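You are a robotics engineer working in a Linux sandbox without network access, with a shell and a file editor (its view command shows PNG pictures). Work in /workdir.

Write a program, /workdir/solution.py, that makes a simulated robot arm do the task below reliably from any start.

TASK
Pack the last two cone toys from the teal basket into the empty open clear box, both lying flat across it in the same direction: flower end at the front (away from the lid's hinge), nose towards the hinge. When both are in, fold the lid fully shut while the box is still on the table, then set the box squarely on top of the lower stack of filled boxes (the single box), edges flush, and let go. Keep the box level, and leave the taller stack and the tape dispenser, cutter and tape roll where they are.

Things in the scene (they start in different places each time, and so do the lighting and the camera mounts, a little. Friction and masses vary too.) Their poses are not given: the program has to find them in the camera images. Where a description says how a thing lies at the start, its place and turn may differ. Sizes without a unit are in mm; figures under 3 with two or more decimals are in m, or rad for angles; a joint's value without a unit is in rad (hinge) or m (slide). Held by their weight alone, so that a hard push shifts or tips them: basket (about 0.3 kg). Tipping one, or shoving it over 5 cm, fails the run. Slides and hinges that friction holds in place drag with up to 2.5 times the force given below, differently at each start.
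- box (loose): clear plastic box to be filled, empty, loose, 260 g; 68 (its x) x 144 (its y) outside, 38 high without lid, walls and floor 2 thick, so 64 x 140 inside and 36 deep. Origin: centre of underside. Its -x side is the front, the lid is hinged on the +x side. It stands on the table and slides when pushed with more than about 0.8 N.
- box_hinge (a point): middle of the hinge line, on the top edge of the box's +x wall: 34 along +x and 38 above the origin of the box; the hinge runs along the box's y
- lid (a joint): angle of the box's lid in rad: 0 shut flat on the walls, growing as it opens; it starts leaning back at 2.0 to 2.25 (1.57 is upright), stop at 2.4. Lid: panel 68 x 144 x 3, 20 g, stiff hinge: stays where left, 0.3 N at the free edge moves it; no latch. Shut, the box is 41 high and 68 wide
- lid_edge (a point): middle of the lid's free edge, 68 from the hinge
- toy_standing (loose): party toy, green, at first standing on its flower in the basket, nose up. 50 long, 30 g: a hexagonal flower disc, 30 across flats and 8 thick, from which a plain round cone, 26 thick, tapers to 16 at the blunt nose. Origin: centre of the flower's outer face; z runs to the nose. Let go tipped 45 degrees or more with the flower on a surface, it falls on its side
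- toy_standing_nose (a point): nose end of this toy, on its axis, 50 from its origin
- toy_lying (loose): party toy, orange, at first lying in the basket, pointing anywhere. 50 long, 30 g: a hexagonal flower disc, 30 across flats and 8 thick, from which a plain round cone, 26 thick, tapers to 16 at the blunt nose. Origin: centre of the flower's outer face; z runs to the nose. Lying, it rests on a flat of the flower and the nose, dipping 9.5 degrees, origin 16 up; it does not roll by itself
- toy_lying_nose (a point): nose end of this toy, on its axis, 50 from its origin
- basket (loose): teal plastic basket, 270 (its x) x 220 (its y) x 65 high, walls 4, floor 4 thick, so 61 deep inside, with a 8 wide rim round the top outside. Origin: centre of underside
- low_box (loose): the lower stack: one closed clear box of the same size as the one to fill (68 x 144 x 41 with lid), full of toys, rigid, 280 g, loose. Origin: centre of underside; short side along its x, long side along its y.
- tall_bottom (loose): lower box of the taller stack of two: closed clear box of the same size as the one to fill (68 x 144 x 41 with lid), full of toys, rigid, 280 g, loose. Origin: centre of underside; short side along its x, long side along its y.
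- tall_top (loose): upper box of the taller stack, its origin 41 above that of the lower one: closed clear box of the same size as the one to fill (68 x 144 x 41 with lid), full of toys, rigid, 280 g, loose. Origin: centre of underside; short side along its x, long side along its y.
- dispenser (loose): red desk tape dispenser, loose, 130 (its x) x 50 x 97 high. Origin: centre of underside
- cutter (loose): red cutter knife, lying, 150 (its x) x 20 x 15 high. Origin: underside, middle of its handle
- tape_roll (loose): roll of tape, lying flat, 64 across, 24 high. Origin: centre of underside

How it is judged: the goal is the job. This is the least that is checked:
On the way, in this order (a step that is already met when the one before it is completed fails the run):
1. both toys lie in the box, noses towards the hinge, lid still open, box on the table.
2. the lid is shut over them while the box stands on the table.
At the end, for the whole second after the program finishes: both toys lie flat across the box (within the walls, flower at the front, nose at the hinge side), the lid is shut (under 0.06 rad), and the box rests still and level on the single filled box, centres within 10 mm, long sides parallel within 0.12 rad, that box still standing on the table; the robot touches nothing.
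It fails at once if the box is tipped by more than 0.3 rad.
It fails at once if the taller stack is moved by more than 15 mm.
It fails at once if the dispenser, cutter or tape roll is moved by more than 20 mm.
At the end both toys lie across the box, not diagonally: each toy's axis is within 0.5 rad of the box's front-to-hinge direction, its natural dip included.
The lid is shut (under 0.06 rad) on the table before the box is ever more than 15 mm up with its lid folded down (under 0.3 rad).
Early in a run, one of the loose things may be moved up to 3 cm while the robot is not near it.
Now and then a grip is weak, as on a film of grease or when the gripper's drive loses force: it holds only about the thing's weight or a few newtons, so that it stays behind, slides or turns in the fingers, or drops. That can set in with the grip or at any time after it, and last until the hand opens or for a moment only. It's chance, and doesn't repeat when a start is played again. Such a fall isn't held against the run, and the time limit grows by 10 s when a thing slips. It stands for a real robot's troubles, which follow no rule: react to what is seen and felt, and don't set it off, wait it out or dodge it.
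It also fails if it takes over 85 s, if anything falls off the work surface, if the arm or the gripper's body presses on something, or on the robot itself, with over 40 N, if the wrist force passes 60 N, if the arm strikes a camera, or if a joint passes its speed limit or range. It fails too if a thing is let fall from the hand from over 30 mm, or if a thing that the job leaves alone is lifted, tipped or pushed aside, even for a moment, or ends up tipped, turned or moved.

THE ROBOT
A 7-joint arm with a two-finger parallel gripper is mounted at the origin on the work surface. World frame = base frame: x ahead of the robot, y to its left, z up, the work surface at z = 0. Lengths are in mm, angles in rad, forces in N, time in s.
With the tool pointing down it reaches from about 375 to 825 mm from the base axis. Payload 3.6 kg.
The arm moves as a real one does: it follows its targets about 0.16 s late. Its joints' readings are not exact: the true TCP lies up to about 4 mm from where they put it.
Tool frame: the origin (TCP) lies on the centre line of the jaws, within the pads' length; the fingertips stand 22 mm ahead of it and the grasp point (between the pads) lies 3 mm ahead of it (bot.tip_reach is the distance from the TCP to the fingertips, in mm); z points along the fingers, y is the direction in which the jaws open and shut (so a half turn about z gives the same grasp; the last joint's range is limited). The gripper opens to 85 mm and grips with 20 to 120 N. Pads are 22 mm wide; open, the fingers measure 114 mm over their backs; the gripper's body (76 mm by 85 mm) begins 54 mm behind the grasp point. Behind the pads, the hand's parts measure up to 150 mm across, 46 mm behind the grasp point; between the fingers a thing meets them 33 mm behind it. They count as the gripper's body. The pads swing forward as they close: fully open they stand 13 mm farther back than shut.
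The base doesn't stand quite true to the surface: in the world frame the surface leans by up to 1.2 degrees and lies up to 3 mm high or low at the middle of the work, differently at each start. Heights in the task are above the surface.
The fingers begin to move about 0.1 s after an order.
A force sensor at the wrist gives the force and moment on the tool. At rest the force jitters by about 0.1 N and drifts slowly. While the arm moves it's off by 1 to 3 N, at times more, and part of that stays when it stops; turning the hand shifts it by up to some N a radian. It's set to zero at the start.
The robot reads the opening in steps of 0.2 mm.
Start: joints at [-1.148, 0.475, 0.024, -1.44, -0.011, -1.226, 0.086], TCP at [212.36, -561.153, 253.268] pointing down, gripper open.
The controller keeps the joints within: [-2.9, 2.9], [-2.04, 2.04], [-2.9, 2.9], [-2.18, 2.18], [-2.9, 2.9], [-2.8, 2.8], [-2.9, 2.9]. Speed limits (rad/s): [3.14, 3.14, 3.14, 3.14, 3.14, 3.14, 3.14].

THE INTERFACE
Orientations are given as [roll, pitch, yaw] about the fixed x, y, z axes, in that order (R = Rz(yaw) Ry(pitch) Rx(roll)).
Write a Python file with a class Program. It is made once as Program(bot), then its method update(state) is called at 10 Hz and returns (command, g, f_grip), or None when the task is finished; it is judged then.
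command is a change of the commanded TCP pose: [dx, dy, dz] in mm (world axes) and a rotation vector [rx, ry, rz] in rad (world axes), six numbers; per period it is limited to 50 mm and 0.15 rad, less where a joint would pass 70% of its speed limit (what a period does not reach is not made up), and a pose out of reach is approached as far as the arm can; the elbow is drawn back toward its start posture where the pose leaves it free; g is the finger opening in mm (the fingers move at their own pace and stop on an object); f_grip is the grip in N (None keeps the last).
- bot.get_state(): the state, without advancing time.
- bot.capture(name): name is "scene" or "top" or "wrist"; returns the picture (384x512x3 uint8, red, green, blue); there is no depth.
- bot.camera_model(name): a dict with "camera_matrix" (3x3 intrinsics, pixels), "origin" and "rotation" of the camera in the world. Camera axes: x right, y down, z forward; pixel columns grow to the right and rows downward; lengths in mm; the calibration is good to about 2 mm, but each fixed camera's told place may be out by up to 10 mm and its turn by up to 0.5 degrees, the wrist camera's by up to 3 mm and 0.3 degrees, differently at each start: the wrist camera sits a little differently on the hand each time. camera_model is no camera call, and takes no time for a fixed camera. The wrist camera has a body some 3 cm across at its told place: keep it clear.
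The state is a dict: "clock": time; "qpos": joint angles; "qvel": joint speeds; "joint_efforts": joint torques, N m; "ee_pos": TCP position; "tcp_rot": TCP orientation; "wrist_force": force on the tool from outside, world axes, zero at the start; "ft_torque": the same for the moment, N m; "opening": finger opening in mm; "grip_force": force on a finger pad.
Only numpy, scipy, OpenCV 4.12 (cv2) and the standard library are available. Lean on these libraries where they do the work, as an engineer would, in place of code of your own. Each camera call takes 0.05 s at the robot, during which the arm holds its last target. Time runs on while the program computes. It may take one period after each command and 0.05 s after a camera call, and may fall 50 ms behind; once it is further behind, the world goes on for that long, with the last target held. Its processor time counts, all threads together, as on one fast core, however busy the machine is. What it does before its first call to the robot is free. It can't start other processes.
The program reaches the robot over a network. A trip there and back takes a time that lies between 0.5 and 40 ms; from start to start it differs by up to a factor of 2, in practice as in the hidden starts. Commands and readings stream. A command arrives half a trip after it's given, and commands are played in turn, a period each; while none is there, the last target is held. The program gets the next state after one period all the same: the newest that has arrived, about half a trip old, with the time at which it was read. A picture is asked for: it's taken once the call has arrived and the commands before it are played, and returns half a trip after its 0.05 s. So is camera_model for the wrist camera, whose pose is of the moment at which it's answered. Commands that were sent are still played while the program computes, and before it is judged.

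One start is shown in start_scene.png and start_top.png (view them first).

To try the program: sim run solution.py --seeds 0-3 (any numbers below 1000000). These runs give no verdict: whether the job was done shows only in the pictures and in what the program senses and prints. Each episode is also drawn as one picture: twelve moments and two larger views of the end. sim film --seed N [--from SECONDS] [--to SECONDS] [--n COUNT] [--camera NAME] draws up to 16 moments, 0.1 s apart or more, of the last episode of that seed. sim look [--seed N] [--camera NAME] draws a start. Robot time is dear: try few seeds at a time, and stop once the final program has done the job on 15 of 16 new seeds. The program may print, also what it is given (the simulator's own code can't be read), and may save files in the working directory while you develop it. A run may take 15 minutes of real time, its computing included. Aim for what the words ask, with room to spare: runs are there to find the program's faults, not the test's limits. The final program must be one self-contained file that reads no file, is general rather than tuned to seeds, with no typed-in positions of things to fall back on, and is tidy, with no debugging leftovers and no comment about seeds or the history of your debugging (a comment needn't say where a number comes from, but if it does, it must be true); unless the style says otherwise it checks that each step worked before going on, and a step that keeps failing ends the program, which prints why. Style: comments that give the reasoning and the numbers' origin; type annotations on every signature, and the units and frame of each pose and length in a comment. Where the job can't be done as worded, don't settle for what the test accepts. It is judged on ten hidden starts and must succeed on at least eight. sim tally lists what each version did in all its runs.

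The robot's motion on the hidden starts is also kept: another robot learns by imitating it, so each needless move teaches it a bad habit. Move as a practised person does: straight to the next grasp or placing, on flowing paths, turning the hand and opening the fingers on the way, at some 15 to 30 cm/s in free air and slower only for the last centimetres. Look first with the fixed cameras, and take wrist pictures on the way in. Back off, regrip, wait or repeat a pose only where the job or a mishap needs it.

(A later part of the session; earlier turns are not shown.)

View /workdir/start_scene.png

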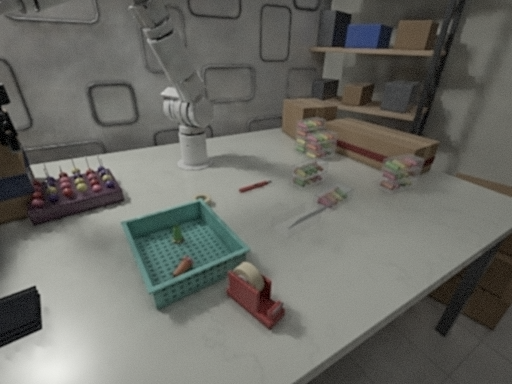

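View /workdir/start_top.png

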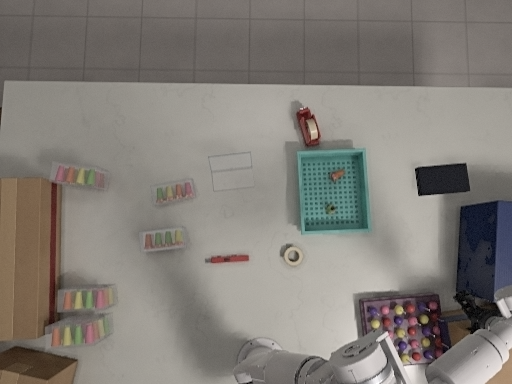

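```bash
cd /workdir; cat > lg.py <<'E'
import pickle,sys,numpy as np
np.set_printoptions(suppress=True,linewidth=220,precision=1,floatmode='fixed')
R=pickle.load(open(f'data/r{sys.argv[1]}.pkl','rb'));a,b=float(sys.argv[2]),float(sys.argv[3]);st=int(sys.argv[4]) if len(sys.argv)>4 else 1
for s in R['log'][::st]:
    if a<=s['clock']<=b: print('%.2f'%s['clock'],s['sent'][:3],s['pose'][:3],'%.2f %.2f %.2f|%.2f %.2f'%(*s['pose'][3:],*s['sent'][3:5]),'g%.0f %.1f %.1f'%(s['g'],s['opening'],s['grip_force']),s['wrist_force'],'q',' '.join('%.2f'%q for q in s['qpos']),'v%.1f'%abs(s['qvel']).max())
E
python3 lg.py 0 0 24 2;python3 lg.py 0 24 38
```

```text
0.01 [ 213.8 -559.3  230.7] [ 216.8 -559.6  230.9] -1.20 0.00 0.00|-1.22 0.00 g50 85.5 0.0 [-0.2 -0.1  0.1] q -1.14 0.48 0.03 -1.44 -0.01 -1.23 0.09 v0.0
0.50 [ 224.2 -545.1  226.3] [ 216.6 -559.7  231.6] -1.21 -0.00 0.00|-1.30 0.00 g50 75.5 0.0 [-0.1 -0.1 -0.4] q -1.14 0.47 0.02 -1.44 -0.01 -1.23 0.09 v0.2
0.70 [ 243.2 -519.5  218.4] [ 216.2 -553.8  229.4] -1.28 -0.00 -0.00|-1.44 0.00 g50 50.1 0.0 [-1.7 -0.6 -0.0] q -1.13 0.47 0.01 -1.46 -0.01 -1.21 0.17 v0.6
0.90 [ 268.7 -485.0  207.7] [ 234.9 -531.3  222.5] -1.40 -0.00 0.00|-1.63 0.00 g50 50.0 0.0 [-0.3 -0.5 -0.2] q -1.06 0.45 -0.02 -1.51 0.01 -1.18 0.32 v0.9
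1.10 [ 298.7 -444.5  195.2] [ 258.5 -500.2  212.9] -1.57 -0.00 0.00|-1.85 0.00 g50 50.0 0.0 [ 0.0 -0.1 -0.4] q -0.98 0.43 -0.05 -1.57 0.02 -1.14 0.54 v1.3
1.30 [ 331.3 -400.6  181.6] [ 287.7 -461.8  201.0] -1.78 -0.00 0.00|-2.10 0.00 g50 50.0 0.0 [-1.0 -0.3 -0.3] q -0.87 0.41 -0.09 -1.63 0.04 -1.10 0.82 v1.5
1.50 [ 364.3 -355.9  167.8] [ 320.0 -418.9  187.8] -2.02 -0.00 0.00|-2.34 0.00 g50 50.0 0.0 [ 0.4  0.9 -0.2] q -0.74 0.40 -0.13 -1.69 0.06 -1.05 1.14 v1.6
1.70 [ 395.8 -313.3  154.6] [ 354.8 -373.2  174.9] -2.26 0.00 0.00|-2.58 0.00 g50 50.0 0.0 [ 0.1 -0.4 -0.4] q -0.60 0.40 -0.16 -1.73 0.08 -1.01 1.47 v1.7
1.90 [ 423.9 -275.5  142.9] [ 388.3 -328.3  163.6] -2.50 0.00 0.01|-2.79 0.00 g50 50.0 0.0 [ 0.8 -0.8 -0.1] q -0.47 0.41 -0.19 -1.76 0.09 -0.97 1.80 v1.6
2.10 [ 446.4 -245.1  133.5] [ 417.3 -288.4  151.4] -2.71 0.01 0.00|-2.95 0.00 g50 50.0 0.0 [ 0.1 -0.4  0.4] q -0.35 0.43 -0.22 -1.77 0.11 -0.95 2.09 v1.4
2.30 [ 461.3 -224.9  127.3] [ 440.9 -254.7  140.7] -2.89 0.01 0.00|-3.07 0.00 g50 50.0 0.0 [0.4 0.5 0.3] q -0.26 0.45 -0.24 -1.77 0.13 -0.93 2.34 v1.1
2.57 [ 466.8 -217.6  115.9] [ 459.1 -225.9  130.8] -3.05 0.00 -0.00|-3.11 0.00 g50 50.0 0.0 [ 0.7 -0.6  0.2] q -0.19 0.48 -0.25 -1.77 0.15 -0.91 2.55 v0.4
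2.77 [ 463.9 -217.9   86.9] [ 466.7 -220.0  123.7] -3.09 0.01 0.00|-3.08 0.00 g50 50.0 0.0 [1.0 0.2 0.2] q -0.17 0.49 -0.25 -1.77 0.15 -0.89 2.61 v0.2
2.97 [ 462.9 -218.1   51.1] [ 467.3 -217.8   98.9] -3.09 0.01 0.00|-3.07 0.00 g50 50.0 0.0 [ 0.6 -0.2  0.5] q -0.18 0.52 -0.23 -1.79 0.15 -0.84 2.60 v0.3
3.17 [ 462.9 -218.1   24.3] [ 464.7 -217.5   64.4] -3.07 0.00 0.00|-3.07 0.00 g50 50.0 0.0 [ 0.1 -0.5 -0.8] q -0.20 0.57 -0.20 -1.83 0.16 -0.76 2.58 v0.4
3.37 [ 462.9 -218.1   12.2] [ 464.2 -217.4   34.9] -3.07 0.00 0.00|-3.07 0.00 g50 50.0 0.0 [ 0.2 -1.5 -0.4] q -0.22 0.61 -0.18 -1.85 0.16 -0.70 2.58 v0.3
3.57 [ 462.9 -218.1   12.2] [ 463.4 -217.6   16.5] -3.07 0.00 -0.00|-3.07 0.00 g50 50.0 0.0 [ 0.2 -1.2 -0.5] q -0.23 0.64 -0.17 -1.86 0.16 -0.66 2.57 v0.1
3.77 [ 462.9 -218.1   12.2] [ 463.2 -217.8   12.8] -3.07 0.00 -0.00|-3.07 0.00 g0 50.0 0.0 [ 0.3 -0.7 -0.3] q -0.24 0.64 -0.16 -1.87 0.16 -0.65 2.58 v0.0
3.97 [ 462.9 -218.1   12.2] [ 462.9 -218.0   11.9] -3.07 -0.00 -0.00|-3.07 0.00 g0 24.2 2.1 [ 0.3 -0.2  0.3] q -0.24 0.64 -0.15 -1.87 0.15 -0.64 2.58 v0.0
4.17 [ 462.9 -218.1   16.1] [ 463.0 -218.2   11.7] -3.07 -0.00 -0.00|-3.07 0.00 g0 22.6 24.6 [-1.0  1.4 14.1] q -0.25 0.64 -0.15 -1.87 0.15 -0.64 2.59 v0.0
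4.37 [ 462.9 -218.1   41.7] [ 462.9 -218.2   12.3] -3.07 -0.00 -0.00|-3.07 0.00 g0 22.6 24.3 [ 0.1 -0.6 -1.8] q -0.25 0.64 -0.14 -1.87 0.14 -0.64 2.59 v0.0
4.57 [ 462.9 -218.1   78.5] [ 459.7 -216.7   30.2] -3.07 -0.01 -0.00|-3.07 0.00 g0 22.6 24.3 [ 0.4 -0.4 -1.6] q -0.25 0.60 -0.14 -1.87 0.13 -0.69 2.60 v0.3
4.77 [ 463.3 -214.9  111.6] [ 461.5 -217.5   64.3] -3.07 -0.00 -0.00|-3.04 -0.00 g0 22.6 24.3 [-0.5 -1.5 -0.4] q -0.25 0.55 -0.15 -1.85 0.11 -0.76 2.62 v0.4
4.97 [ 464.3 -205.7  126.0] [ 461.5 -216.7   99.0] -3.05 -0.00 -0.00|-2.96 -0.00 g0 22.6 24.3 [ 0.4 -1.1  0.2] q -0.24 0.49 -0.15 -1.82 0.09 -0.83 2.62 v0.3
5.17 [ 465.8 -191.3  126.0] [ 462.8 -209.6  120.6] -2.99 -0.00 -0.00|-2.83 -0.00 g0 22.6 24.3 [-0.4 -2.0 -0.5] q -0.24 0.46 -0.13 -1.81 0.07 -0.88 2.59 v0.3
5.37 [ 467.8 -172.4  126.0] [ 468.0 -197.3  126.5] -2.88 0.00 0.00|-2.67 -0.00 g0 22.6 24.3 [ 0.2 -0.7 -0.1] q -0.23 0.44 -0.10 -1.82 0.06 -0.88 2.52 v0.4
5.57 [ 470.3 -149.8  126.0] [ 469.2 -179.6  126.8] -2.73 0.00 0.00|-2.47 -0.00 g0 22.6 24.3 [-0.0 -1.3 -0.0] q -0.23 0.42 -0.06 -1.84 0.03 -0.88 2.42 v0.5
5.77 [ 473.1 -124.2  126.0] [ 471.6 -158.2  126.8] -2.54 0.00 0.00|-2.25 -0.00 g0 22.6 24.3 [ 0.7 -1.0 -0.3] q -0.22 0.40 -0.02 -1.86 0.01 -0.87 2.30 v0.7
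5.97 [476.1 -96.4 126.0] [ 474.3 -133.5  126.9] -2.33 0.00 0.00|-2.01 -0.00 g0 22.6 24.3 [ 1.1 -0.4  0.6] q -0.20 0.39 0.03 -1.89 -0.01 -0.86 2.16 v0.7
6.17 [479.2 -67.1 126.0] [ 477.3 -106.3  126.9] -2.09 0.00 0.00|-1.75 -0.00 g0 22.6 24.3 [ 0.1 -0.7  0.2] q -0.19 0.37 0.08 -1.91 -0.04 -0.86 2.00 v0.8
6.37 [482.5 -37.0 126.0] [480.5 -77.4 127.0] -1.84 0.00 0.00|-1.49 -0.00 g0 22.6 24.3 [-0.1 -0.5 -0.7] q -0.17 0.36 0.13 -1.92 -0.06 -0.86 1.83 v0.9
6.57 [485.7  -7.0 126.0] [483.7 -47.5 127.0] -1.58 -0.00 0.00|-1.23 -0.00 g0 22.6 24.3 [-0.7 -0.9 -0.8] q -0.15 0.35 0.18 -1.94 -0.08 -0.85 1.66 v0.9
6.77 [488.9  22.4 126.0] [487.2 -17.3 127.0] -1.32 -0.00 0.00|-0.97 -0.00 g0 22.6 24.3 [-0.0 -0.5 -1.0] q -0.12 0.35 0.23 -1.94 -0.10 -0.85 1.48 v0.9
6.97 [491.9  50.2 126.0] [490.9  12.5 127.2] -1.06 -0.00 0.01|-0.73 -0.00 g0 22.6 24.3 [-0.1  0.1 -0.4] q -0.09 0.35 0.27 -1.94 -0.12 -0.86 1.30 v0.9
7.17 [494.6  75.8 126.0] [492.2  40.6 127.9] -0.81 -0.00 0.00|-0.50 -0.00 g0 22.6 24.3 [-0.0  1.3  0.8] q -0.07 0.35 0.31 -1.94 -0.14 -0.86 1.13 v0.8
7.37 [497.1  98.4 126.0] [494.1  66.7 128.3] -0.58 -0.01 0.00|-0.31 -0.00 g0 22.6 24.3 [-0.0  0.3 -0.2] q -0.04 0.36 0.34 -1.94 -0.16 -0.87 0.96 v0.8
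7.57 [499.1 117.2 126.0] [496.7  89.1 128.3] -0.38 -0.01 0.00|-0.14 -0.00 g0 22.6 24.3 [-0.3  0.4 -0.9] q -0.01 0.36 0.36 -1.93 -0.17 -0.87 0.81 v0.7
7.77 [500.7 131.6 126.0] [498.9 108.4 128.3] -0.20 -0.01 -0.00|-0.02 -0.00 g0 22.6 24.3 [-0.7  0.4 -0.5] q 0.02 0.37 0.38 -1.91 -0.18 -0.88 0.68 v0.6
7.97 [501.7 140.8 126.0] [500.7 124.3 128.4] -0.06 -0.01 -0.00|0.06 -0.00 g0 22.6 24.3 [-0.7 -0.1 -0.3] q 0.04 0.38 0.38 -1.90 -0.18 -0.89 0.58 v0.5
8.24 [502.9 146.6 122.2] [502.5 138.7 128.2] 0.05 -0.01 -0.00|0.09 -0.00 g0 22.6 24.3 [-0.9 -0.3 -0.1] q 0.07 0.39 0.37 -1.89 -0.18 -0.89 0.48 v0.2
8.44 [505.5 154.0  97.5] [502.4 143.6 124.6] 0.09 -0.00 -0.00|0.10 -0.00 g0 22.6 24.3 [-1.2 -0.6  0.2] q 0.09 0.40 0.36 -1.88 -0.18 -0.89 0.46 v0.2
8.64 [505.5 154.0  62.0] [505.8 152.5 106.7] 0.09 -0.00 0.00|0.10 -0.00 g0 22.6 24.3 [-1.1 -0.7  0.1] q 0.13 0.44 0.33 -1.88 -0.18 -0.85 0.46 v0.3
8.84 [505.5 154.0  30.1] [508.1 155.5  74.8] 0.09 -0.01 0.00|0.10 -0.00 g0 22.6 24.3 [-1.0  0.0 -0.6] q 0.17 0.49 0.29 -1.89 -0.19 -0.78 0.46 v0.4
9.04 [505.5 154.0  16.2] [507.9 155.9  41.5] 0.09 -0.00 0.00|0.10 -0.00 g0 22.6 24.3 [-0.9 -0.4 -0.4] q 0.20 0.54 0.25 -1.91 -0.20 -0.71 0.47 v0.3
9.24 [505.5 154.0  16.2] [506.7 155.9  20.9] 0.10 -0.00 0.00|0.10 -0.00 g0 22.6 24.3 [-0.6 -0.1 -0.9] q 0.22 0.58 0.22 -1.92 -0.20 -0.66 0.47 v0.1
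9.44 [505.5 154.0  16.2] [505.2 154.3  16.6] 0.10 -0.00 0.00|0.10 -0.00 g38 22.6 24.3 [-1.0  0.0 -0.2] q 0.24 0.59 0.20 -1.92 -0.18 -0.65 0.45 v0.1
9.64 [505.5 154.0  31.0] [503.9 153.5  16.0] 0.10 0.00 -0.00|0.10 -0.00 g38 37.9 0.0 [-0.5 -0.7 -0.2] q 0.25 0.59 0.18 -1.92 -0.17 -0.65 0.44 v0.1
9.84 [505.5 154.0  64.8] [503.9 153.6  22.7] 0.10 0.00 -0.00|0.10 -0.00 g38 37.9 0.0 [-0.7 -0.0 -0.5] q 0.26 0.58 0.17 -1.91 -0.15 -0.67 0.42 v0.2
10.04 [505.5 154.0 102.6] [505.2 153.8  52.0] 0.10 0.00 -0.00|0.10 -0.00 g50 37.9 0.0 [-0.6  0.6 -0.6] q 0.26 0.54 0.16 -1.88 -0.13 -0.73 0.40 v0.4
10.24 [505.5 154.0 128.8] [505.6 153.9  88.7] 0.10 -0.00 -0.00|0.10 -0.00 g50 48.7 0.0 [-1.6  0.9  0.6] q 0.26 0.48 0.16 -1.85 -0.10 -0.82 0.38 v0.4
10.51 [501.7 143.7 132.6] [505.3 153.8 121.2] 0.10 -0.00 -0.00|0.12 -0.02 g50 50.0 0.0 [-0.7 -0.2  0.3] q 0.27 0.44 0.15 -1.82 -0.08 -0.89 0.36 v0.2
10.71 [491.6 115.7 132.3] [504.8 148.9 132.5] 0.12 -0.01 0.00|0.20 -0.05 g50 50.0 0.0 [-0.3  0.2  0.9] q 0.27 0.41 0.14 -1.82 -0.07 -0.90 0.33 v0.3
10.91 [476.7  74.5 131.8] [496.5 127.3 133.4] 0.18 -0.04 0.00|0.32 -0.11 g50 50.0 0.0 [ 0.4 -0.1 -0.3] q 0.25 0.38 0.12 -1.88 -0.07 -0.84 0.23 v0.7
11.11 [458.7  24.5 131.2] [482.3  90.0 133.1] 0.29 -0.09 0.00|0.46 -0.18 g50 50.0 0.0 [-0.6 -0.6 -0.7] q 0.19 0.32 0.11 -1.97 -0.05 -0.76 0.04 v1.2
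11.31 [439.0 -30.0 130.6] [465.5  42.3 132.7] 0.42 -0.15 0.01|0.62 -0.25 g50 50.0 0.0 [-0.7 -0.8  0.1] q 0.07 0.26 0.11 -2.07 0.02 -0.67 -0.26 v1.8
11.51 [419.3 -84.4 129.9] [447.0  -8.9 132.0] 0.56 -0.22 0.01|0.77 -0.32 g50 50.0 0.0 [-0.6 -0.3 -1.4] q -0.11 0.21 0.12 -2.13 0.16 -0.63 -0.67 v2.2
11.71 [ 401.2 -134.5  129.3] [430.3 -56.7 131.1] 0.69 -0.28 0.01|0.91 -0.39 g50 50.0 0.0 [ 0.2 -0.8 -0.0] q -0.30 0.20 0.13 -2.14 0.32 -0.65 -1.11 v2.2
11.91 [ 386.3 -175.7  128.8] [ 410.6 -104.9  130.8] 0.82 -0.34 0.01|1.03 -0.45 g50 50.0 0.0 [-0.2 -0.6  0.4] q -0.51 0.22 0.14 -2.12 0.44 -0.74 -1.53 v1.9
12.11 [ 376.2 -203.7  128.5] [ 395.9 -150.2  130.3] 0.95 -0.40 0.01|1.11 -0.49 g50 50.0 0.0 [-0.3 -0.5 -0.1] q -0.67 0.28 0.13 -2.06 0.49 -0.85 -1.84 v1.2
12.38 [ 372.5 -214.0  119.3] [ 379.9 -191.6  129.7] 1.05 -0.45 0.01|1.14 -0.50 g50 50.0 0.0 [-0.9 -0.6 -0.4] q -0.80 0.34 0.12 -1.99 0.50 -0.96 -2.05 v0.4
12.57 [ 370.0 -218.0   89.1] [ 377.2 -201.1  124.0] 1.09 -0.47 0.01|1.14 -0.50 g50 50.0 0.0 [-0.3 -0.3  0.4] q -0.83 0.37 0.13 -1.97 0.50 -0.99 -2.11 v0.2
12.78 [ 369.1 -219.5   52.4] [ 377.4 -205.5  100.8] 1.10 -0.48 0.01|1.14 -0.50 g50 50.0 0.0 [-0.4 -0.5 -0.4] q -0.83 0.42 0.12 -1.97 0.51 -0.95 -2.16 v0.3
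12.97 [ 369.1 -219.5   29.6] [ 375.9 -206.8   65.0] 1.10 -0.48 0.01|1.14 -0.50 g50 50.0 0.0 [ 0.1 -1.1 -0.2] q -0.84 0.49 0.13 -1.99 0.53 -0.88 -2.21 v0.3
13.18 [ 369.1 -219.5   25.9] [ 375.1 -206.8   37.6] 1.10 -0.48 0.01|1.14 -0.50 g50 50.0 0.0 [-0.6 -0.4 -0.4] q -0.85 0.54 0.13 -2.00 0.55 -0.82 -2.25 v0.2
13.38 [ 369.1 -219.5   25.9] [ 374.4 -206.6   27.1] 1.10 -0.48 0.01|1.14 -0.50 g50 50.0 0.0 [-0.7 -0.3 -0.5] q -0.85 0.56 0.14 -2.01 0.55 -0.80 -2.26 v0.0
13.57 [ 369.1 -219.5   25.9] [ 374.3 -206.8   25.9] 1.10 -0.48 0.01|1.14 -0.50 g50 50.0 0.0 [-0.9 -0.5 -0.3] q -0.85 0.56 0.14 -2.01 0.56 -0.80 -2.27 v0.0
13.78 [ 369.1 -219.5   25.9] [ 374.1 -206.8   25.6] 1.10 -0.48 0.01|1.14 -0.50 g50 50.0 0.0 [ 0.4 -0.3  0.3] q -0.85 0.56 0.14 -2.01 0.56 -0.80 -2.27 v0.1
13.97 [ 369.1 -219.5   25.9] [ 366.6 -220.3   25.0] 1.12 -0.50 0.01|1.14 -0.50 g50 50.0 0.0 [-0.7 -0.3  1.3] q -0.89 0.58 0.14 -1.99 0.55 -0.83 -2.31 v0.1
14.18 [ 369.1 -219.5   25.9] [ 368.1 -219.8   25.5] 1.13 -0.50 0.00|1.14 -0.50 g0 50.0 0.0 [-1.1 -0.8 -0.1] q -0.89 0.58 0.14 -1.99 0.54 -0.83 -2.32 v0.1
14.38 [ 369.1 -219.5   25.9] [ 369.7 -218.0   25.7] 1.14 -0.50 0.00|1.14 -0.50 g0 39.2 0.0 [ 0.1 -0.3 -0.1] q -0.89 0.58 0.14 -1.98 0.54 -0.83 -2.32 v0.0
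14.57 [ 369.1 -219.5   25.9] [ 369.4 -218.5   25.9] 1.14 -0.50 0.00|1.14 -0.50 g0 21.5 24.3 [-0.3 -0.5  1.6] q -0.89 0.58 0.14 -1.98 0.54 -0.84 -2.32 v0.0
14.78 [ 369.5 -219.7   31.7] [ 369.2 -218.8   25.8] 1.14 -0.50 0.00|1.14 -0.48 g0 21.5 24.3 [-0.2 -0.1  1.7] q -0.89 0.58 0.14 -1.98 0.55 -0.84 -2.32 v0.0
14.97 [ 372.4 -221.3   36.5] [ 366.8 -221.9   27.4] 1.12 -0.49 0.01|1.14 -0.34 g0 21.5 24.2 [-1.0  0.7 -1.3] q -0.88 0.57 0.13 -1.98 0.54 -0.84 -2.31 v0.3
15.18 [ 377.1 -223.9   34.6] [ 367.8 -226.8   32.8] 1.12 -0.38 0.01|1.14 -0.11 g0 21.5 24.2 [-0.7 -0.6 -0.1] q -0.78 0.53 0.08 -2.00 0.47 -0.78 -2.19 v0.9
15.38 [ 382.4 -226.8   32.5] [ 372.4 -226.3   31.8] 1.12 -0.18 0.01|1.14 0.16 g0 21.5 24.2 [-0.6 -1.6 -0.0] q -0.55 0.50 -0.04 -2.03 0.32 -0.67 -1.95 v1.5
15.57 [ 387.1 -229.4   30.6] [ 378.0 -228.4   31.1] 1.12 0.06 0.01|1.14 0.39 g0 21.5 24.3 [-0.9 -1.6  0.3] q -0.22 0.54 -0.23 -2.04 0.10 -0.59 -1.61 v1.7
15.78 [ 390.0 -231.0   29.5] [ 382.8 -226.3   27.8] 1.13 0.30 0.01|1.14 0.53 g0 21.5 24.3 [-1.0 -0.3  0.2] q 0.09 0.65 -0.43 -2.03 -0.07 -0.57 -1.33 v1.2
15.97 [ 390.4 -231.2   29.3] [ 388.5 -227.9   27.4] 1.13 0.47 0.00|1.14 0.55 g0 21.5 24.3 [-0.5  0.2 -0.6] q 0.27 0.77 -0.55 -2.01 -0.15 -0.58 -1.16 v0.6
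16.18 [ 390.4 -231.2   29.3] [ 390.3 -229.6   28.5] 1.13 0.54 -0.00|1.14 0.55 g50 21.5 24.3 [-0.6 -0.6 -0.3] q 0.33 0.82 -0.58 -2.00 -0.18 -0.59 -1.11 v0.1
16.38 [ 390.7 -230.7   30.7] [ 389.9 -231.3   29.2] 1.13 0.55 -0.00|1.14 0.53 g50 32.2 0.0 [-1.2 -0.8  0.3] q 0.33 0.82 -0.59 -2.00 -0.18 -0.60 -1.10 v0.0
16.57 [ 392.1 -227.5   39.7] [ 390.4 -231.7   29.3] 1.14 0.54 0.00|1.14 0.38 g50 50.0 0.0 [-0.7 -0.6 -0.5] q 0.32 0.81 -0.58 -2.00 -0.19 -0.60 -1.11 v0.2
16.77 [ 394.2 -223.1   51.7] [ 391.8 -228.8   34.7] 1.14 0.43 0.01|1.14 0.17 g50 50.0 0.0 [-0.8 -0.4  0.0] q 0.23 0.72 -0.51 -2.01 -0.15 -0.60 -1.20 v0.8
16.98 [ 395.7 -219.9   60.6] [ 393.1 -225.6   44.8] 1.14 0.24 0.01|1.14 0.02 g50 50.0 0.0 [-0.6 -0.8  0.3] q 0.03 0.59 -0.37 -2.01 -0.06 -0.61 -1.38 v1.1
17.24 [ 395.9 -219.4   62.0] [ 389.9 -225.0   57.2] 1.13 0.05 0.01|1.14 0.00 g50 50.0 0.0 [-0.6 -1.0  0.0] q -0.22 0.49 -0.22 -2.01 0.08 -0.66 -1.60 v0.4
17.44 [ 392.1 -220.0   52.1] [ 392.0 -222.8   60.1] 1.13 0.01 0.00|1.14 0.00 g50 50.0 0.0 [-0.9 -1.4 -0.4] q -0.27 0.48 -0.18 -2.00 0.12 -0.67 -1.65 v0.1
17.64 [ 390.8 -220.2   31.7] [ 395.8 -221.0   57.7] 1.14 0.00 -0.01|1.13 0.00 g50 50.0 0.0 [-0.2 -0.8  0.1] q -0.28 0.48 -0.17 -2.01 0.13 -0.66 -1.67 v0.3
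17.84 [ 390.8 -220.2   14.8] [ 392.2 -218.4   39.5] 1.14 -0.00 -0.00|1.13 0.00 g50 50.0 0.0 [-0.7 -0.2 -0.0] q -0.28 0.51 -0.16 -2.03 0.14 -0.62 -1.68 v0.3
18.04 [ 390.8 -220.2   12.0] [ 390.7 -219.7   20.3] 1.14 0.00 0.00|1.13 0.00 g50 50.0 0.0 [-0.4 -0.5 -0.2] q -0.29 0.55 -0.15 -2.04 0.15 -0.57 -1.68 v0.2
18.24 [ 390.8 -220.2   12.0] [ 390.3 -220.3   12.7] 1.13 0.00 0.00|1.13 0.00 g0 50.0 0.0 [-1.2 -1.1 -0.5] q -0.30 0.56 -0.15 -2.04 0.15 -0.55 -1.69 v0.0
18.44 [ 390.8 -220.2   12.0] [ 390.4 -220.4   12.0] 1.13 0.00 0.00|1.13 0.00 g0 39.2 0.0 [-0.6 -1.1 -0.2] q -0.30 0.56 -0.15 -2.04 0.15 -0.55 -1.69 v0.0
18.64 [ 390.8 -220.2   12.0] [ 390.4 -220.5   12.0] 1.13 0.00 -0.00|1.13 0.00 g0 22.8 24.1 [-0.9 -1.2  3.0] q -0.30 0.56 -0.15 -2.04 0.15 -0.55 -1.69 v0.0
18.91 [ 390.8 -220.2   27.1] [ 390.4 -220.5   12.0] 1.13 0.00 -0.00|1.13 0.00 g0 22.8 24.2 [-0.6 -1.1  2.9] q -0.30 0.56 -0.15 -2.04 0.15 -0.55 -1.69 v0.0
19.11 [ 390.8 -220.2   61.9] [ 387.2 -218.7   18.1] 1.13 -0.00 0.01|1.13 0.00 g0 22.8 24.3 [-1.0 -0.6 -1.2] q -0.30 0.55 -0.15 -2.04 0.15 -0.57 -1.68 v0.4
19.31 [ 392.0 -217.0  100.6] [ 388.9 -219.5   47.9] 1.13 -0.00 0.00|1.12 0.00 g0 22.8 24.3 [-1.5 -0.9 -0.9] q -0.28 0.49 -0.17 -2.02 0.13 -0.64 -1.67 v0.4
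19.51 [ 400.7 -194.2  127.4] [ 390.0 -218.1   85.4] 1.12 -0.00 0.00|1.05 0.00 g0 22.8 24.3 [-0.5 -1.3 -0.1] q -0.26 0.43 -0.18 -1.99 0.12 -0.73 -1.64 v0.4
19.71 [ 415.8 -154.6  131.5] [ 395.1 -205.3  116.4] 1.06 -0.00 0.00|0.92 0.00 g0 22.8 24.3 [-0.8 -1.0  0.0] q -0.21 0.38 -0.20 -1.97 0.10 -0.81 -1.54 v0.8
19.91 [ 435.1 -104.1  131.5] [ 408.4 -171.6  128.2] 0.95 0.00 0.00|0.75 0.00 g0 22.8 24.3 [-1.2 -1.5 -0.1] q -0.12 0.36 -0.22 -1.96 0.10 -0.84 -1.34 v1.1
20.11 [456.1 -49.1 131.5] [ 427.2 -125.4  131.4] 0.80 -0.00 -0.00|0.57 0.00 g0 22.8 24.3 [-0.1 -1.9 -0.1] q 0.00 0.36 -0.23 -1.95 0.11 -0.84 -1.08 v1.4
20.31 [476.5   4.4 131.5] [448.4 -71.7 132.1] 0.62 -0.00 -0.00|0.39 0.00 g0 22.8 24.3 [-0.5 -0.2 -1.0] q 0.14 0.38 -0.25 -1.92 0.12 -0.85 -0.79 v1.5
< truncated lines 100-153 >
... 0.00 g50 50.0 2.2 [-1.3 -0.4  4.3] q 0.34 0.50 0.01 -2.00 -0.01 -0.65 -1.30 v0.0
27.74 [459.6 119.3  47.1] [459.6 119.3  44.2] 1.66 0.00 0.00|1.66 0.00 g50 50.0 5.9 [-3.6 -0.6 11.6] q 0.35 0.50 0.01 -1.99 -0.01 -0.65 -1.31 v0.0
27.84 [459.6 119.3  54.1] [459.9 119.3  44.0] 1.66 0.00 0.00|1.66 0.00 g50 50.0 7.5 [-4.2 -0.7 14.9] q 0.35 0.50 0.00 -1.99 -0.00 -0.65 -1.31 v0.0
27.94 [463.2 119.7  62.4] [459.9 119.3  44.4] 1.66 0.00 0.00|1.66 0.00 g85 50.0 3.5 [-1.5 -0.8  6.9] q 0.35 0.50 -0.00 -1.99 -0.00 -0.65 -1.31 v0.0
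28.04 [472.3 120.6  69.3] [458.4 118.8  47.2] 1.66 0.00 0.01|1.66 0.00 g85 50.0 0.0 [-0.3 -0.9 -0.0] q 0.35 0.50 -0.00 -1.99 0.00 -0.66 -1.31 v0.2
28.14 [484.2 121.9  72.2] [459.6 118.7  54.6] 1.66 0.00 0.01|1.66 0.00 g85 60.7 0.0 [-0.3 -0.4 -1.0] q 0.35 0.49 -0.01 -1.98 0.00 -0.69 -1.31 v0.2
28.24 [496.0 123.1  72.2] [466.3 120.5  62.7] 1.66 0.00 0.01|1.66 0.00 g85 74.7 0.0 [-1.3 -0.6 -0.6] q 0.35 0.48 -0.01 -1.96 0.00 -0.71 -1.32 v0.3
28.34 [505.1 124.0  72.2] [476.8 121.8  70.0] 1.66 0.00 0.00|1.66 0.00 g85 84.9 0.0 [-0.7 -0.3  0.7] q 0.35 0.48 -0.01 -1.93 0.00 -0.73 -1.32 v0.3
28.44 [509.4 124.3  69.5] [488.6 122.5  73.3] 1.66 -0.00 -0.00|1.67 0.00 g85 84.9 0.0 [-1.1 -1.2 -0.1] q 0.34 0.49 -0.01 -1.90 0.00 -0.75 -1.33 v0.3
28.61 [510.5 124.1  62.5] [503.0 124.0  73.1] 1.66 -0.00 -0.01|1.67 0.00 g85 84.9 0.0 [-0.2 -0.7 -0.2] q 0.33 0.51 -0.00 -1.86 0.00 -0.76 -1.33 v0.1
28.71 [511.1 124.0  52.9] [506.7 124.1  71.1] 1.66 -0.00 -0.00|1.67 0.00 g85 84.9 0.0 [ 0.0 -0.4  0.3] q 0.33 0.52 -0.00 -1.85 0.00 -0.77 -1.34 v0.1
28.81 [511.1 124.0  42.4] [508.5 123.9  66.2] 1.66 0.00 -0.00|1.67 0.00 g85 84.9 0.0 [-0.5 -0.8  0.2] q 0.33 0.53 -0.00 -1.85 0.00 -0.76 -1.34 v0.1
28.91 [511.1 124.0  32.9] [510.6 124.4  58.7] 1.67 -0.00 -0.00|1.67 0.00 g85 84.9 0.0 [-0.6 -0.9  0.3] q 0.33 0.55 -0.00 -1.85 0.00 -0.75 -1.34 v0.2
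29.01 [511.1 124.0  25.8] [512.9 125.1  49.8] 1.67 -0.00 -0.00|1.67 0.00 g85 84.9 0.0 [ 0.2 -0.5  0.8] q 0.33 0.56 -0.00 -1.85 0.00 -0.73 -1.34 v0.2
29.11 [511.1 124.0  23.1] [512.3 124.1  39.7] 1.67 -0.00 -0.00|1.67 0.00 g85 84.9 0.0 [-0.5 -0.8  0.1] q 0.33 0.58 -0.00 -1.85 0.00 -0.71 -1.35 v0.2
29.21 [511.1 124.0  23.1] [511.7 123.3  31.2] 1.67 0.00 -0.00|1.67 0.00 g85 84.9 0.0 [-0.6 -1.6 -0.4] q 0.33 0.59 -0.01 -1.86 0.01 -0.69 -1.35 v0.1
29.31 [511.1 124.0  23.1] [511.2 123.3  25.9] 1.67 0.00 0.00|1.67 0.00 g85 84.9 0.0 [-0.7 -1.0  0.1] q 0.33 0.60 -0.01 -1.86 0.01 -0.68 -1.35 v0.1
29.41 [511.1 124.0  23.1] [511.0 123.4  23.9] 1.67 0.00 -0.00|1.67 0.00 g0 84.9 0.0 [-0.5 -1.1 -0.0] q 0.33 0.61 -0.01 -1.86 0.01 -0.67 -1.35 v0.0
29.51 [511.1 124.0  23.1] [511.0 123.6  23.3] 1.67 0.00 -0.00|1.67 0.00 g0 84.9 0.0 [-0.5 -0.7 -0.2] q 0.33 0.61 -0.01 -1.86 0.01 -0.67 -1.35 v0.0
29.61 [511.1 124.0  23.1] [510.8 123.7  23.1] 1.67 0.00 -0.00|1.67 0.00 g0 75.1 0.0 [-0.4 -0.6 -0.4] q 0.33 0.61 -0.01 -1.86 0.01 -0.67 -1.35 v0.0
29.71 [511.1 124.0  23.1] [510.3 123.6  23.4] 1.67 0.00 0.00|1.67 0.00 g0 67.2 49.2 [ 0.7 -0.6  9.4] q 0.34 0.61 -0.02 -1.86 0.01 -0.67 -1.35 v0.0
29.81 [511.1 124.0  26.8] [510.3 123.6  23.4] 1.67 0.00 0.00|1.67 0.00 g0 67.2 49.8 [ 0.7  0.7 12.5] q 0.34 0.61 -0.02 -1.86 0.01 -0.67 -1.35 v0.0
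29.91 [511.1 124.0  36.2] [510.3 123.6  23.2] 1.67 0.00 -0.00|1.67 0.00 g0 67.0 48.7 [ 0.3 -0.4 -0.1] q 0.34 0.61 -0.02 -1.86 0.02 -0.67 -1.36 v0.0
30.01 [511.1 124.0  49.1] [509.3 123.3  23.2] 1.67 0.00 0.00|1.67 0.00 g0 67.9 7.9 [ 1.1 -0.4 -0.4] q 0.34 0.61 -0.02 -1.86 0.02 -0.67 -1.36 v0.1
30.11 [511.1 124.0  63.1] [507.5 122.7  27.6] 1.67 0.00 0.01|1.67 0.00 g0 67.9 6.6 [-1.2 -1.1 -1.1] q 0.34 0.60 -0.02 -1.86 0.02 -0.69 -1.36 v0.2
30.21 [513.8 126.6  76.0] [507.5 122.7  38.7] 1.67 0.00 0.01|1.67 0.00 g0 67.9 3.2 [-0.8 -1.5 -0.4] q 0.34 0.58 -0.02 -1.85 0.02 -0.72 -1.36 v0.3
30.31 [513.8 126.6  76.0] [510.4 123.6  52.6] 1.67 0.00 0.00|1.67 0.00 g85 55.5 0.0 [ 0.8 -0.7 -0.2] q 0.34 0.56 -0.02 -1.84 0.02 -0.74 -1.36 v0.3
30.41 [513.8 126.6  76.0] [512.2 125.1  65.9] 1.67 0.00 -0.00|1.67 0.00 g85 40.3 0.0 [ 0.3 -1.1  0.7] q 0.34 0.54 -0.03 -1.83 0.02 -0.77 -1.36 v0.2
30.51 [513.8 126.6  76.0] [513.3 126.1  72.8] 1.67 -0.00 -0.00|1.67 0.00 g85 48.5 0.0 [-0.5 -0.7  0.2] q 0.35 0.53 -0.03 -1.82 0.02 -0.78 -1.35 v0.1
30.61 [513.8 126.6  79.1] [513.2 126.2  74.7] 1.67 0.00 -0.00|1.67 0.00 g85 63.1 0.0 [-0.2 -0.9 -0.0] q 0.35 0.53 -0.03 -1.82 0.02 -0.79 -1.35 v0.0
30.71 [513.8 126.6  87.2] [513.1 126.2  75.3] 1.66 0.00 0.00|1.67 0.00 g85 77.0 0.0 [-0.5 -0.7 -0.1] q 0.35 0.53 -0.03 -1.82 0.02 -0.79 -1.35 v0.0
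30.81 [513.8 126.6  98.2] [513.0 126.2  77.2] 1.66 0.00 0.00|1.67 0.00 g85 84.9 0.0 [-0.5 -0.7 -0.3] q 0.35 0.53 -0.03 -1.82 0.02 -0.80 -1.35 v0.1
30.91 [513.8 126.6 110.2] [513.1 126.2  82.6] 1.66 0.00 0.00|1.67 0.00 g85 84.9 0.0 [-0.6 -1.1 -0.4] q 0.35 0.52 -0.03 -1.81 0.02 -0.81 -1.35 v0.2
31.01 [512.9 125.9 121.3] [513.3 126.3  91.5] 1.66 0.00 0.00|1.67 0.00 g85 84.9 0.0 [-0.4 -0.6 -0.6] q 0.35 0.51 -0.03 -1.80 0.02 -0.83 -1.35 v0.2
31.11 [511.3 124.6 129.3] [513.4 126.5 102.5] 1.66 -0.00 0.00|1.67 0.00 g85 84.9 0.0 [-0.5 -1.1 -0.5] q 0.35 0.49 -0.03 -1.79 0.02 -0.85 -1.35 v0.3
31.21 [510.4 123.9 132.5] [513.0 126.3 113.7] 1.66 -0.00 -0.00|1.67 0.00 g85 84.9 0.0 [-0.3 -0.8  0.2] q 0.35 0.48 -0.03 -1.79 0.02 -0.88 -1.35 v0.2
31.31 [510.4 123.9 132.5] [511.9 125.4 123.1] 1.66 -0.00 -0.00|1.67 0.00 g85 84.9 0.0 [ 0.0 -0.2 -0.2] q 0.35 0.46 -0.03 -1.78 0.02 -0.90 -1.35 v0.2
31.41 [510.4 123.9 132.5] [510.7 124.6 129.1] 1.66 -0.00 -0.00|1.67 0.00 g85 84.9 0.0 [-0.4 -0.8  0.4] q 0.35 0.45 -0.03 -1.78 0.02 -0.91 -1.36 v0.1
31.51 [509.8 123.7 130.3] [510.1 124.1 131.3] 1.66 -0.00 -0.00|1.67 0.00 g85 84.9 0.0 [-0.7 -0.7  0.2] q 0.35 0.45 -0.04 -1.78 0.02 -0.92 -1.36 v0.0
31.68 [508.9 123.2 124.3] [509.8 123.8 131.9] 1.67 -0.00 0.00|1.67 0.00 g85 84.9 0.0 [-0.6 -0.8 -0.0] q 0.35 0.45 -0.04 -1.78 0.02 -0.92 -1.36 v0.0
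31.77 [508.4 122.9 115.1] [509.9 123.8 131.9] 1.67 -0.00 -0.00|1.67 0.00 g85 84.9 0.0 [-0.6 -0.8  0.0] q 0.35 0.45 -0.04 -1.78 0.02 -0.92 -1.36 v0.0
31.88 [508.4 122.9 103.7] [511.6 124.0 130.5] 1.67 -0.00 -0.01|1.67 0.00 g85 84.9 0.0 [-0.1 -0.5  0.8] q 0.35 0.45 -0.04 -1.78 0.02 -0.91 -1.36 v0.1
31.98 [508.4 122.9  90.7] [510.4 123.3 123.0] 1.67 -0.00 -0.01|1.67 0.00 g85 84.9 0.0 [-0.9 -0.7  0.5] q 0.35 0.46 -0.04 -1.79 0.02 -0.89 -1.36 v0.2
32.08 [508.4 122.9  77.0] [509.4 122.9 112.2] 1.67 0.00 -0.00|1.67 0.00 g85 84.9 0.0 [-0.1 -0.7  0.4] q 0.35 0.47 -0.04 -1.80 0.02 -0.87 -1.36 v0.3
32.17 [508.4 122.9  63.3] [508.8 122.9  99.6] 1.67 0.00 -0.00|1.67 0.00 g85 84.9 0.0 [-0.6 -0.7  0.9] q 0.35 0.49 -0.04 -1.81 0.02 -0.84 -1.36 v0.3
32.27 [508.4 122.9  50.3] [508.5 122.8  86.0] 1.67 0.00 -0.00|1.67 0.00 g85 84.9 0.0 [-0.5 -1.0 -0.5] q 0.35 0.51 -0.04 -1.82 0.03 -0.81 -1.36 v0.3
32.38 [508.4 122.9  38.9] [508.4 122.8  72.4] 1.67 0.00 -0.00|1.67 0.00 g85 84.9 0.0 [-0.2 -1.1  0.3] q 0.35 0.53 -0.04 -1.83 0.03 -0.78 -1.37 v0.3
32.48 [508.4 122.9  29.8] [508.3 122.8  59.0] 1.67 0.00 -0.00|1.67 0.00 g85 84.9 0.0 [-0.3 -0.7  0.7] q 0.35 0.55 -0.04 -1.84 0.03 -0.75 -1.37 v0.3
32.58 [508.4 122.9  23.7] [508.1 122.8  46.7] 1.67 0.00 0.00|1.67 0.00 g85 84.9 0.0 [-0.5 -0.9  0.1] q 0.35 0.57 -0.04 -1.85 0.03 -0.72 -1.37 v0.2
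32.67 [508.4 122.9  21.5] [508.0 122.8  36.3] 1.67 0.00 0.00|1.67 0.00 g85 84.9 0.0 [-0.7 -0.8  0.1] q 0.35 0.59 -0.04 -1.86 0.03 -0.70 -1.37 v0.2
32.77 [508.4 122.9  21.5] [507.8 122.8  28.5] 1.67 0.00 0.00|1.67 0.00 g85 84.9 0.0 [-0.3 -0.9  0.3] q 0.35 0.60 -0.04 -1.86 0.03 -0.68 -1.37 v0.1
32.88 [508.4 122.9  21.5] [507.8 122.9  23.9] 1.67 0.00 0.00|1.67 0.00 g85 84.9 0.0 [-0.6 -1.1 -0.5] q 0.35 0.61 -0.04 -1.86 0.03 -0.67 -1.37 v0.1
32.98 [508.4 122.9  21.5] [507.9 123.0  22.1] 1.67 0.00 0.00|1.67 0.00 g0 84.9 0.0 [-0.5 -0.8  0.3] q 0.35 0.61 -0.04 -1.87 0.04 -0.67 -1.37 v0.0
33.08 [508.4 122.9  21.5] [508.0 123.1  21.6] 1.67 -0.00 -0.00|1.67 0.00 g0 84.9 0.0 [-0.3 -0.7  0.4] q 0.35 0.61 -0.04 -1.87 0.04 -0.67 -1.37 v0.0
33.17 [508.4 122.9  21.5] [508.0 123.0  21.4] 1.67 -0.00 0.00|1.67 0.00 g0 75.1 0.0 [-0.1 -0.7  0.4] q 0.35 0.61 -0.04 -1.87 0.04 -0.67 -1.37 v0.0
33.27 [508.4 122.9  21.5] [508.0 122.6  21.7] 1.67 0.00 0.00|1.67 0.00 g0 67.2 49.7 [ 0.7  0.6 10.1] q 0.35 0.61 -0.04 -1.86 0.04 -0.67 -1.38 v0.0
33.38 [508.4 122.9  25.3] [507.9 122.6  21.7] 1.67 -0.00 0.00|1.67 0.00 g0 67.2 50.5 [ 0.3  1.8 14.3] q 0.35 0.61 -0.04 -1.87 0.04 -0.67 -1.38 v0.0
33.48 [508.4 122.9  34.9] [507.9 122.6  21.7] 1.67 -0.00 0.00|1.67 0.00 g0 67.2 50.2 [ 0.5  1.7 12.1] q 0.35 0.61 -0.04 -1.87 0.04 -0.67 -1.38 v0.0
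33.58 [508.4 122.9  48.1] [507.5 122.3  21.7] 1.67 0.00 0.00|1.67 0.00 g0 67.2 48.9 [2.0 0.2 1.5] q 0.35 0.61 -0.04 -1.87 0.04 -0.67 -1.38 v0.1
33.67 [508.4 122.9  62.4] [503.5 120.9  25.4] 1.66 0.00 0.01|1.67 0.00 g0 67.2 48.2 [-0.3 -0.8 -4.2] q 0.36 0.60 -0.04 -1.87 0.04 -0.69 -1.38 v0.3
33.77 [511.2 125.6  75.6] [504.4 121.3  36.7] 1.67 0.00 0.01|1.67 0.00 g0 67.2 48.3 [ 0.0 -1.2 -3.6] q 0.36 0.59 -0.05 -1.86 0.04 -0.71 -1.38 v0.2
33.88 [519.0 132.8  85.2] [507.3 122.7  51.2] 1.66 -0.00 0.00|1.66 0.00 g0 67.2 48.2 [ 0.5 -1.3 -2.9] q 0.36 0.56 -0.05 -1.85 0.04 -0.73 -1.37 v0.3
33.98 [530.7 143.7  88.9] [508.8 124.2  65.0] 1.66 -0.00 0.00|1.65 0.00 g0 67.2 48.2 [-0.7 -1.6 -3.1] q 0.36 0.54 -0.05 -1.83 0.04 -0.77 -1.37 v0.4
34.08 [545.5 157.5  88.9] [513.0 128.2  76.4] 1.66 0.00 0.00|1.64 0.00 g0 67.2 48.3 [-1.3 -0.9 -2.5] q 0.37 0.54 -0.05 -1.81 0.04 -0.80 -1.36 v0.3
34.17 [562.2 173.0  88.9] [522.8 135.5  85.8] 1.65 0.00 0.00|1.63 0.00 g0 67.2 48.3 [-1.5 -2.5 -2.3] q 0.37 0.54 -0.05 -1.77 0.03 -0.83 -1.34 v0.4
34.27 [579.9 189.5  88.9] [535.8 147.1  90.1] 1.64 -0.00 -0.00|1.61 0.00 g0 67.2 48.3 [-0.9 -1.3 -3.0] q 0.38 0.55 -0.04 -1.73 0.03 -0.86 -1.32 v0.5
34.38 [597.7 206.0  88.9] [550.7 161.2  91.2] 1.63 -0.00 -0.00|1.60 0.00 g0 67.2 48.3 [-1.2 -1.2 -2.5] q 0.39 0.58 -0.04 -1.67 0.03 -0.89 -1.29 v0.6
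34.48 [614.4 221.6  88.9] [567.5 176.7  91.6] 1.62 -0.00 -0.00|1.59 0.00 g0 67.2 48.3 [-0.6 -0.7 -3.2] q 0.40 0.61 -0.03 -1.61 0.02 -0.92 -1.25 v0.6
34.58 [629.1 235.3  88.9] [585.0 193.0  91.6] 1.60 -0.00 -0.00|1.58 0.00 g0 67.2 48.3 [-1.0 -1.3 -3.5] q 0.41 0.65 -0.02 -1.55 0.01 -0.95 -1.22 v0.7
34.67 [640.9 246.2  88.9] [602.5 209.2  91.6] 1.59 -0.00 -0.00|1.57 0.00 g0 67.2 48.3 [-0.8 -0.6 -3.1] q 0.41 0.68 -0.01 -1.48 0.01 -0.98 -1.19 v0.7
34.77 [648.7 253.5  88.9] [618.9 224.3  91.6] 1.58 -0.00 -0.00|1.56 0.00 g0 67.2 48.3 [ 0.2  0.2 -2.8] q 0.42 0.71 -0.00 -1.42 0.00 -1.01 -1.16 v0.6
34.88 [651.5 256.1  88.9] [632.2 236.9  91.5] 1.57 -0.00 -0.00|1.56 0.00 g0 67.2 48.3 [-0.4  1.0 -3.0] q 0.42 0.74 0.01 -1.36 -0.01 -1.04 -1.14 v0.5
34.98 [650.6 259.2  88.9] [642.2 246.4  91.4] 1.56 -0.00 -0.00|1.56 0.00 g0 67.2 48.3 [-0.3 -0.6 -3.5] q 0.42 0.76 0.01 -1.32 -0.01 -1.06 -1.12 v0.4
35.15 [648.6 266.1  88.9] [649.8 254.0  90.6] 1.56 -0.00 -0.00|1.56 0.00 g0 67.2 48.3 [-0.0 -1.2 -3.8] q 0.43 0.78 0.02 -1.28 -0.02 -1.08 -1.10 v0.1
35.25 [646.5 273.0  87.5] [650.3 256.4  90.0] 1.56 -0.00 -0.00|1.56 0.00 g0 67.2 48.3 [-0.6 -1.4 -2.9] q 0.43 0.79 0.03 -1.27 -0.02 -1.08 -1.10 v0.1
35.35 [645.6 276.2  83.9] [649.8 260.1  89.4] 1.56 -0.00 -0.00|1.57 0.00 g0 67.2 48.3 [-0.0 -1.2 -2.7] q 0.43 0.79 0.03 -1.27 -0.02 -1.08 -1.09 v0.1
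35.45 [645.6 276.2  79.2] [648.6 265.2  88.3] 1.56 0.00 -0.00|1.57 0.00 g0 67.2 48.3 [-0.5 -1.1 -3.1] q 0.44 0.79 0.03 -1.27 -0.03 -1.08 -1.09 v0.1
35.55 [645.6 276.2  74.5] [646.0 271.4  85.9] 1.56 0.00 0.00|1.57 0.00 g0 67.2 48.3 [-0.5 -1.4 -3.0] q 0.44 0.79 0.03 -1.27 -0.03 -1.08 -1.08 v0.1
35.65 [645.6 276.2  70.9] [644.7 278.7  82.7] 1.57 -0.00 -0.00|1.57 0.00 g0 67.2 48.3 [-1.4  1.5 -3.7] q 0.45 0.80 0.04 -1.27 -0.03 -1.07 -1.08 v0.1
35.75 [645.6 276.2  69.5] [646.2 278.7  78.8] 1.57 -0.00 -0.00|1.57 0.00 g0 67.2 48.2 [-0.3 -0.9 -3.4] q 0.45 0.80 0.04 -1.27 -0.03 -1.06 -1.07 v0.1
35.85 [645.6 276.2  69.5] [645.3 278.4  74.1] 1.57 -0.00 -0.00|1.57 0.00 g0 67.2 48.3 [-0.9 -0.6 -3.6] q 0.45 0.81 0.04 -1.28 -0.03 -1.06 -1.07 v0.1
35.95 [645.6 276.2  69.5] [644.8 278.3  71.1] 1.57 -0.00 -0.00|1.57 0.00 g0 67.2 48.3 [-0.3 -0.2 -3.2] q 0.45 0.81 0.04 -1.28 -0.03 -1.05 -1.07 v0.0
36.05 [645.6 276.2  68.5] [645.0 277.3  69.9] 1.57 0.00 -0.00|1.57 0.00 g0 67.2 48.3 [-0.2 -0.9 -2.9] q 0.45 0.81 0.04 -1.28 -0.03 -1.05 -1.07 v0.0
36.15 [645.6 276.2  67.5] [645.2 276.7  69.6] 1.57 0.00 -0.00|1.57 0.00 g0 67.2 48.3 [-0.4 -0.7 -3.0] q 0.45 0.81 0.04 -1.28 -0.03 -1.05 -1.07 v0.0
36.25 [645.6 276.2  66.5] [645.3 276.3  69.1] 1.56 -0.00 -0.00|1.57 0.00 g0 67.2 48.2 [-0.1 -0.6 -3.1] q 0.45 0.81 0.04 -1.28 -0.04 -1.05 -1.07 v0.0
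36.35 [645.6 276.2  65.5] [645.3 276.0  68.0] 1.56 0.00 -0.00|1.57 0.00 g0 67.2 48.3 [-0.9 -1.0 -3.4] q 0.45 0.81 0.04 -1.28 -0.04 -1.05 -1.07 v0.0
36.45 [645.6 276.2  64.5] [645.2 275.9  66.9] 1.56 0.00 0.00|1.57 0.00 g0 67.2 48.3 [-0.7 -0.8 -3.5] q 0.45 0.81 0.04 -1.29 -0.04 -1.05 -1.07 v0.0
36.55 [645.6 276.2  63.5] [645.2 275.9  65.9] 1.56 0.00 0.00|1.57 0.00 g0 67.2 48.3 [-0.2 -0.7 -3.2] q 0.44 0.81 0.04 -1.29 -0.04 -1.04 -1.07 v0.0
36.65 [645.2 275.9  65.6] [645.2 275.9  65.6] 1.56 0.00 0.00|1.56 0.00 g80 67.2 48.9 [-0.6 -0.2  2.0] q 0.44 0.81 0.05 -1.29 -0.04 -1.04 -1.07 v0.0
36.75 [645.2 275.9  65.6] [645.2 275.9  65.5] 1.56 0.00 0.00|1.56 0.00 g80 67.2 49.5 [-0.5  0.0  6.6] q 0.44 0.81 0.05 -1.29 -0.04 -1.04 -1.07 v0.0
36.85 [645.2 275.9  65.6] [645.1 275.8  64.6] 1.56 0.00 -0.00|1.56 0.00 g80 77.3 0.0 [-0.6 -0.7  0.7] q 0.44 0.81 0.05 -1.29 -0.04 -1.04 -1.07 v0.0
36.95 [645.2 275.9  68.9] [645.2 275.8  64.5] 1.56 0.00 -0.00|1.56 0.00 g80 79.9 0.0 [ 0.1 -0.5  0.6] q 0.44 0.81 0.05 -1.29 -0.04 -1.04 -1.07 v0.0
37.05 [645.2 275.9  77.5] [645.0 275.7  64.4] 1.56 0.00 0.00|1.56 0.00 g80 79.9 0.0 [-0.0 -0.8  0.2] q 0.44 0.81 0.05 -1.29 -0.04 -1.04 -1.07 v0.0
37.15 [645.2 275.9  89.2] [644.1 275.3  64.4] 1.56 0.00 0.00|1.56 0.00 g80 79.9 0.0 [-0.2 -0.7  0.3] q 0.44 0.81 0.05 -1.29 -0.04 -1.04 -1.06 v0.1
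37.25 [645.2 275.9 102.0] [642.0 274.4  67.9] 1.56 0.00 0.01|1.56 0.00 g80 79.9 0.0 [-0.6 -1.2 -0.8] q 0.44 0.81 0.05 -1.29 -0.04 -1.06 -1.06 v0.2
37.35 [645.2 275.9 113.7] [642.6 274.6  78.6] 1.56 0.00 0.01|1.56 0.00 g80 79.9 0.0 [-0.2 -0.7  0.2] q 0.44 0.80 0.05 -1.28 -0.04 -1.07 -1.06 v0.2
37.45 [645.2 275.9 122.3] [644.0 275.3  91.8] 1.56 0.00 0.00|1.56 0.00 g80 79.9 0.0 [-0.3 -1.0 -0.2] q 0.44 0.78 0.05 -1.27 -0.04 -1.09 -1.06 v0.2
37.55 [645.2 275.9 125.6] [644.5 275.6 104.7] 1.56 0.00 0.00|1.56 0.00 g80 79.9 0.0 [-0.5 -1.5 -0.6] q 0.44 0.77 0.06 -1.26 -0.04 -1.12 -1.06 v0.2
37.65 [645.2 275.9 125.6] [644.8 275.7 115.3] 1.56 0.00 0.00|1.56 0.00 g80 79.9 0.0 [-1.1 -1.0  0.8] q 0.44 0.76 0.06 -1.25 -0.05 -1.13 -1.06 v0.2
37.75 [645.2 275.9 125.6] [644.8 275.7 121.8] 1.56 0.00 -0.00|1.56 0.00 g80 79.9 0.0 [-0.2 -1.1  0.5] q 0.44 0.75 0.06 -1.24 -0.05 -1.15 -1.06 v0.1
37.85 [645.2 275.9 125.6] [644.7 275.7 124.2] 1.56 0.00 0.00|1.56 0.00 g80 79.9 0.0 [-0.5 -0.8  0.2] q 0.44 0.75 0.06 -1.24 -0.05 -1.15 -1.06 v0.0
```

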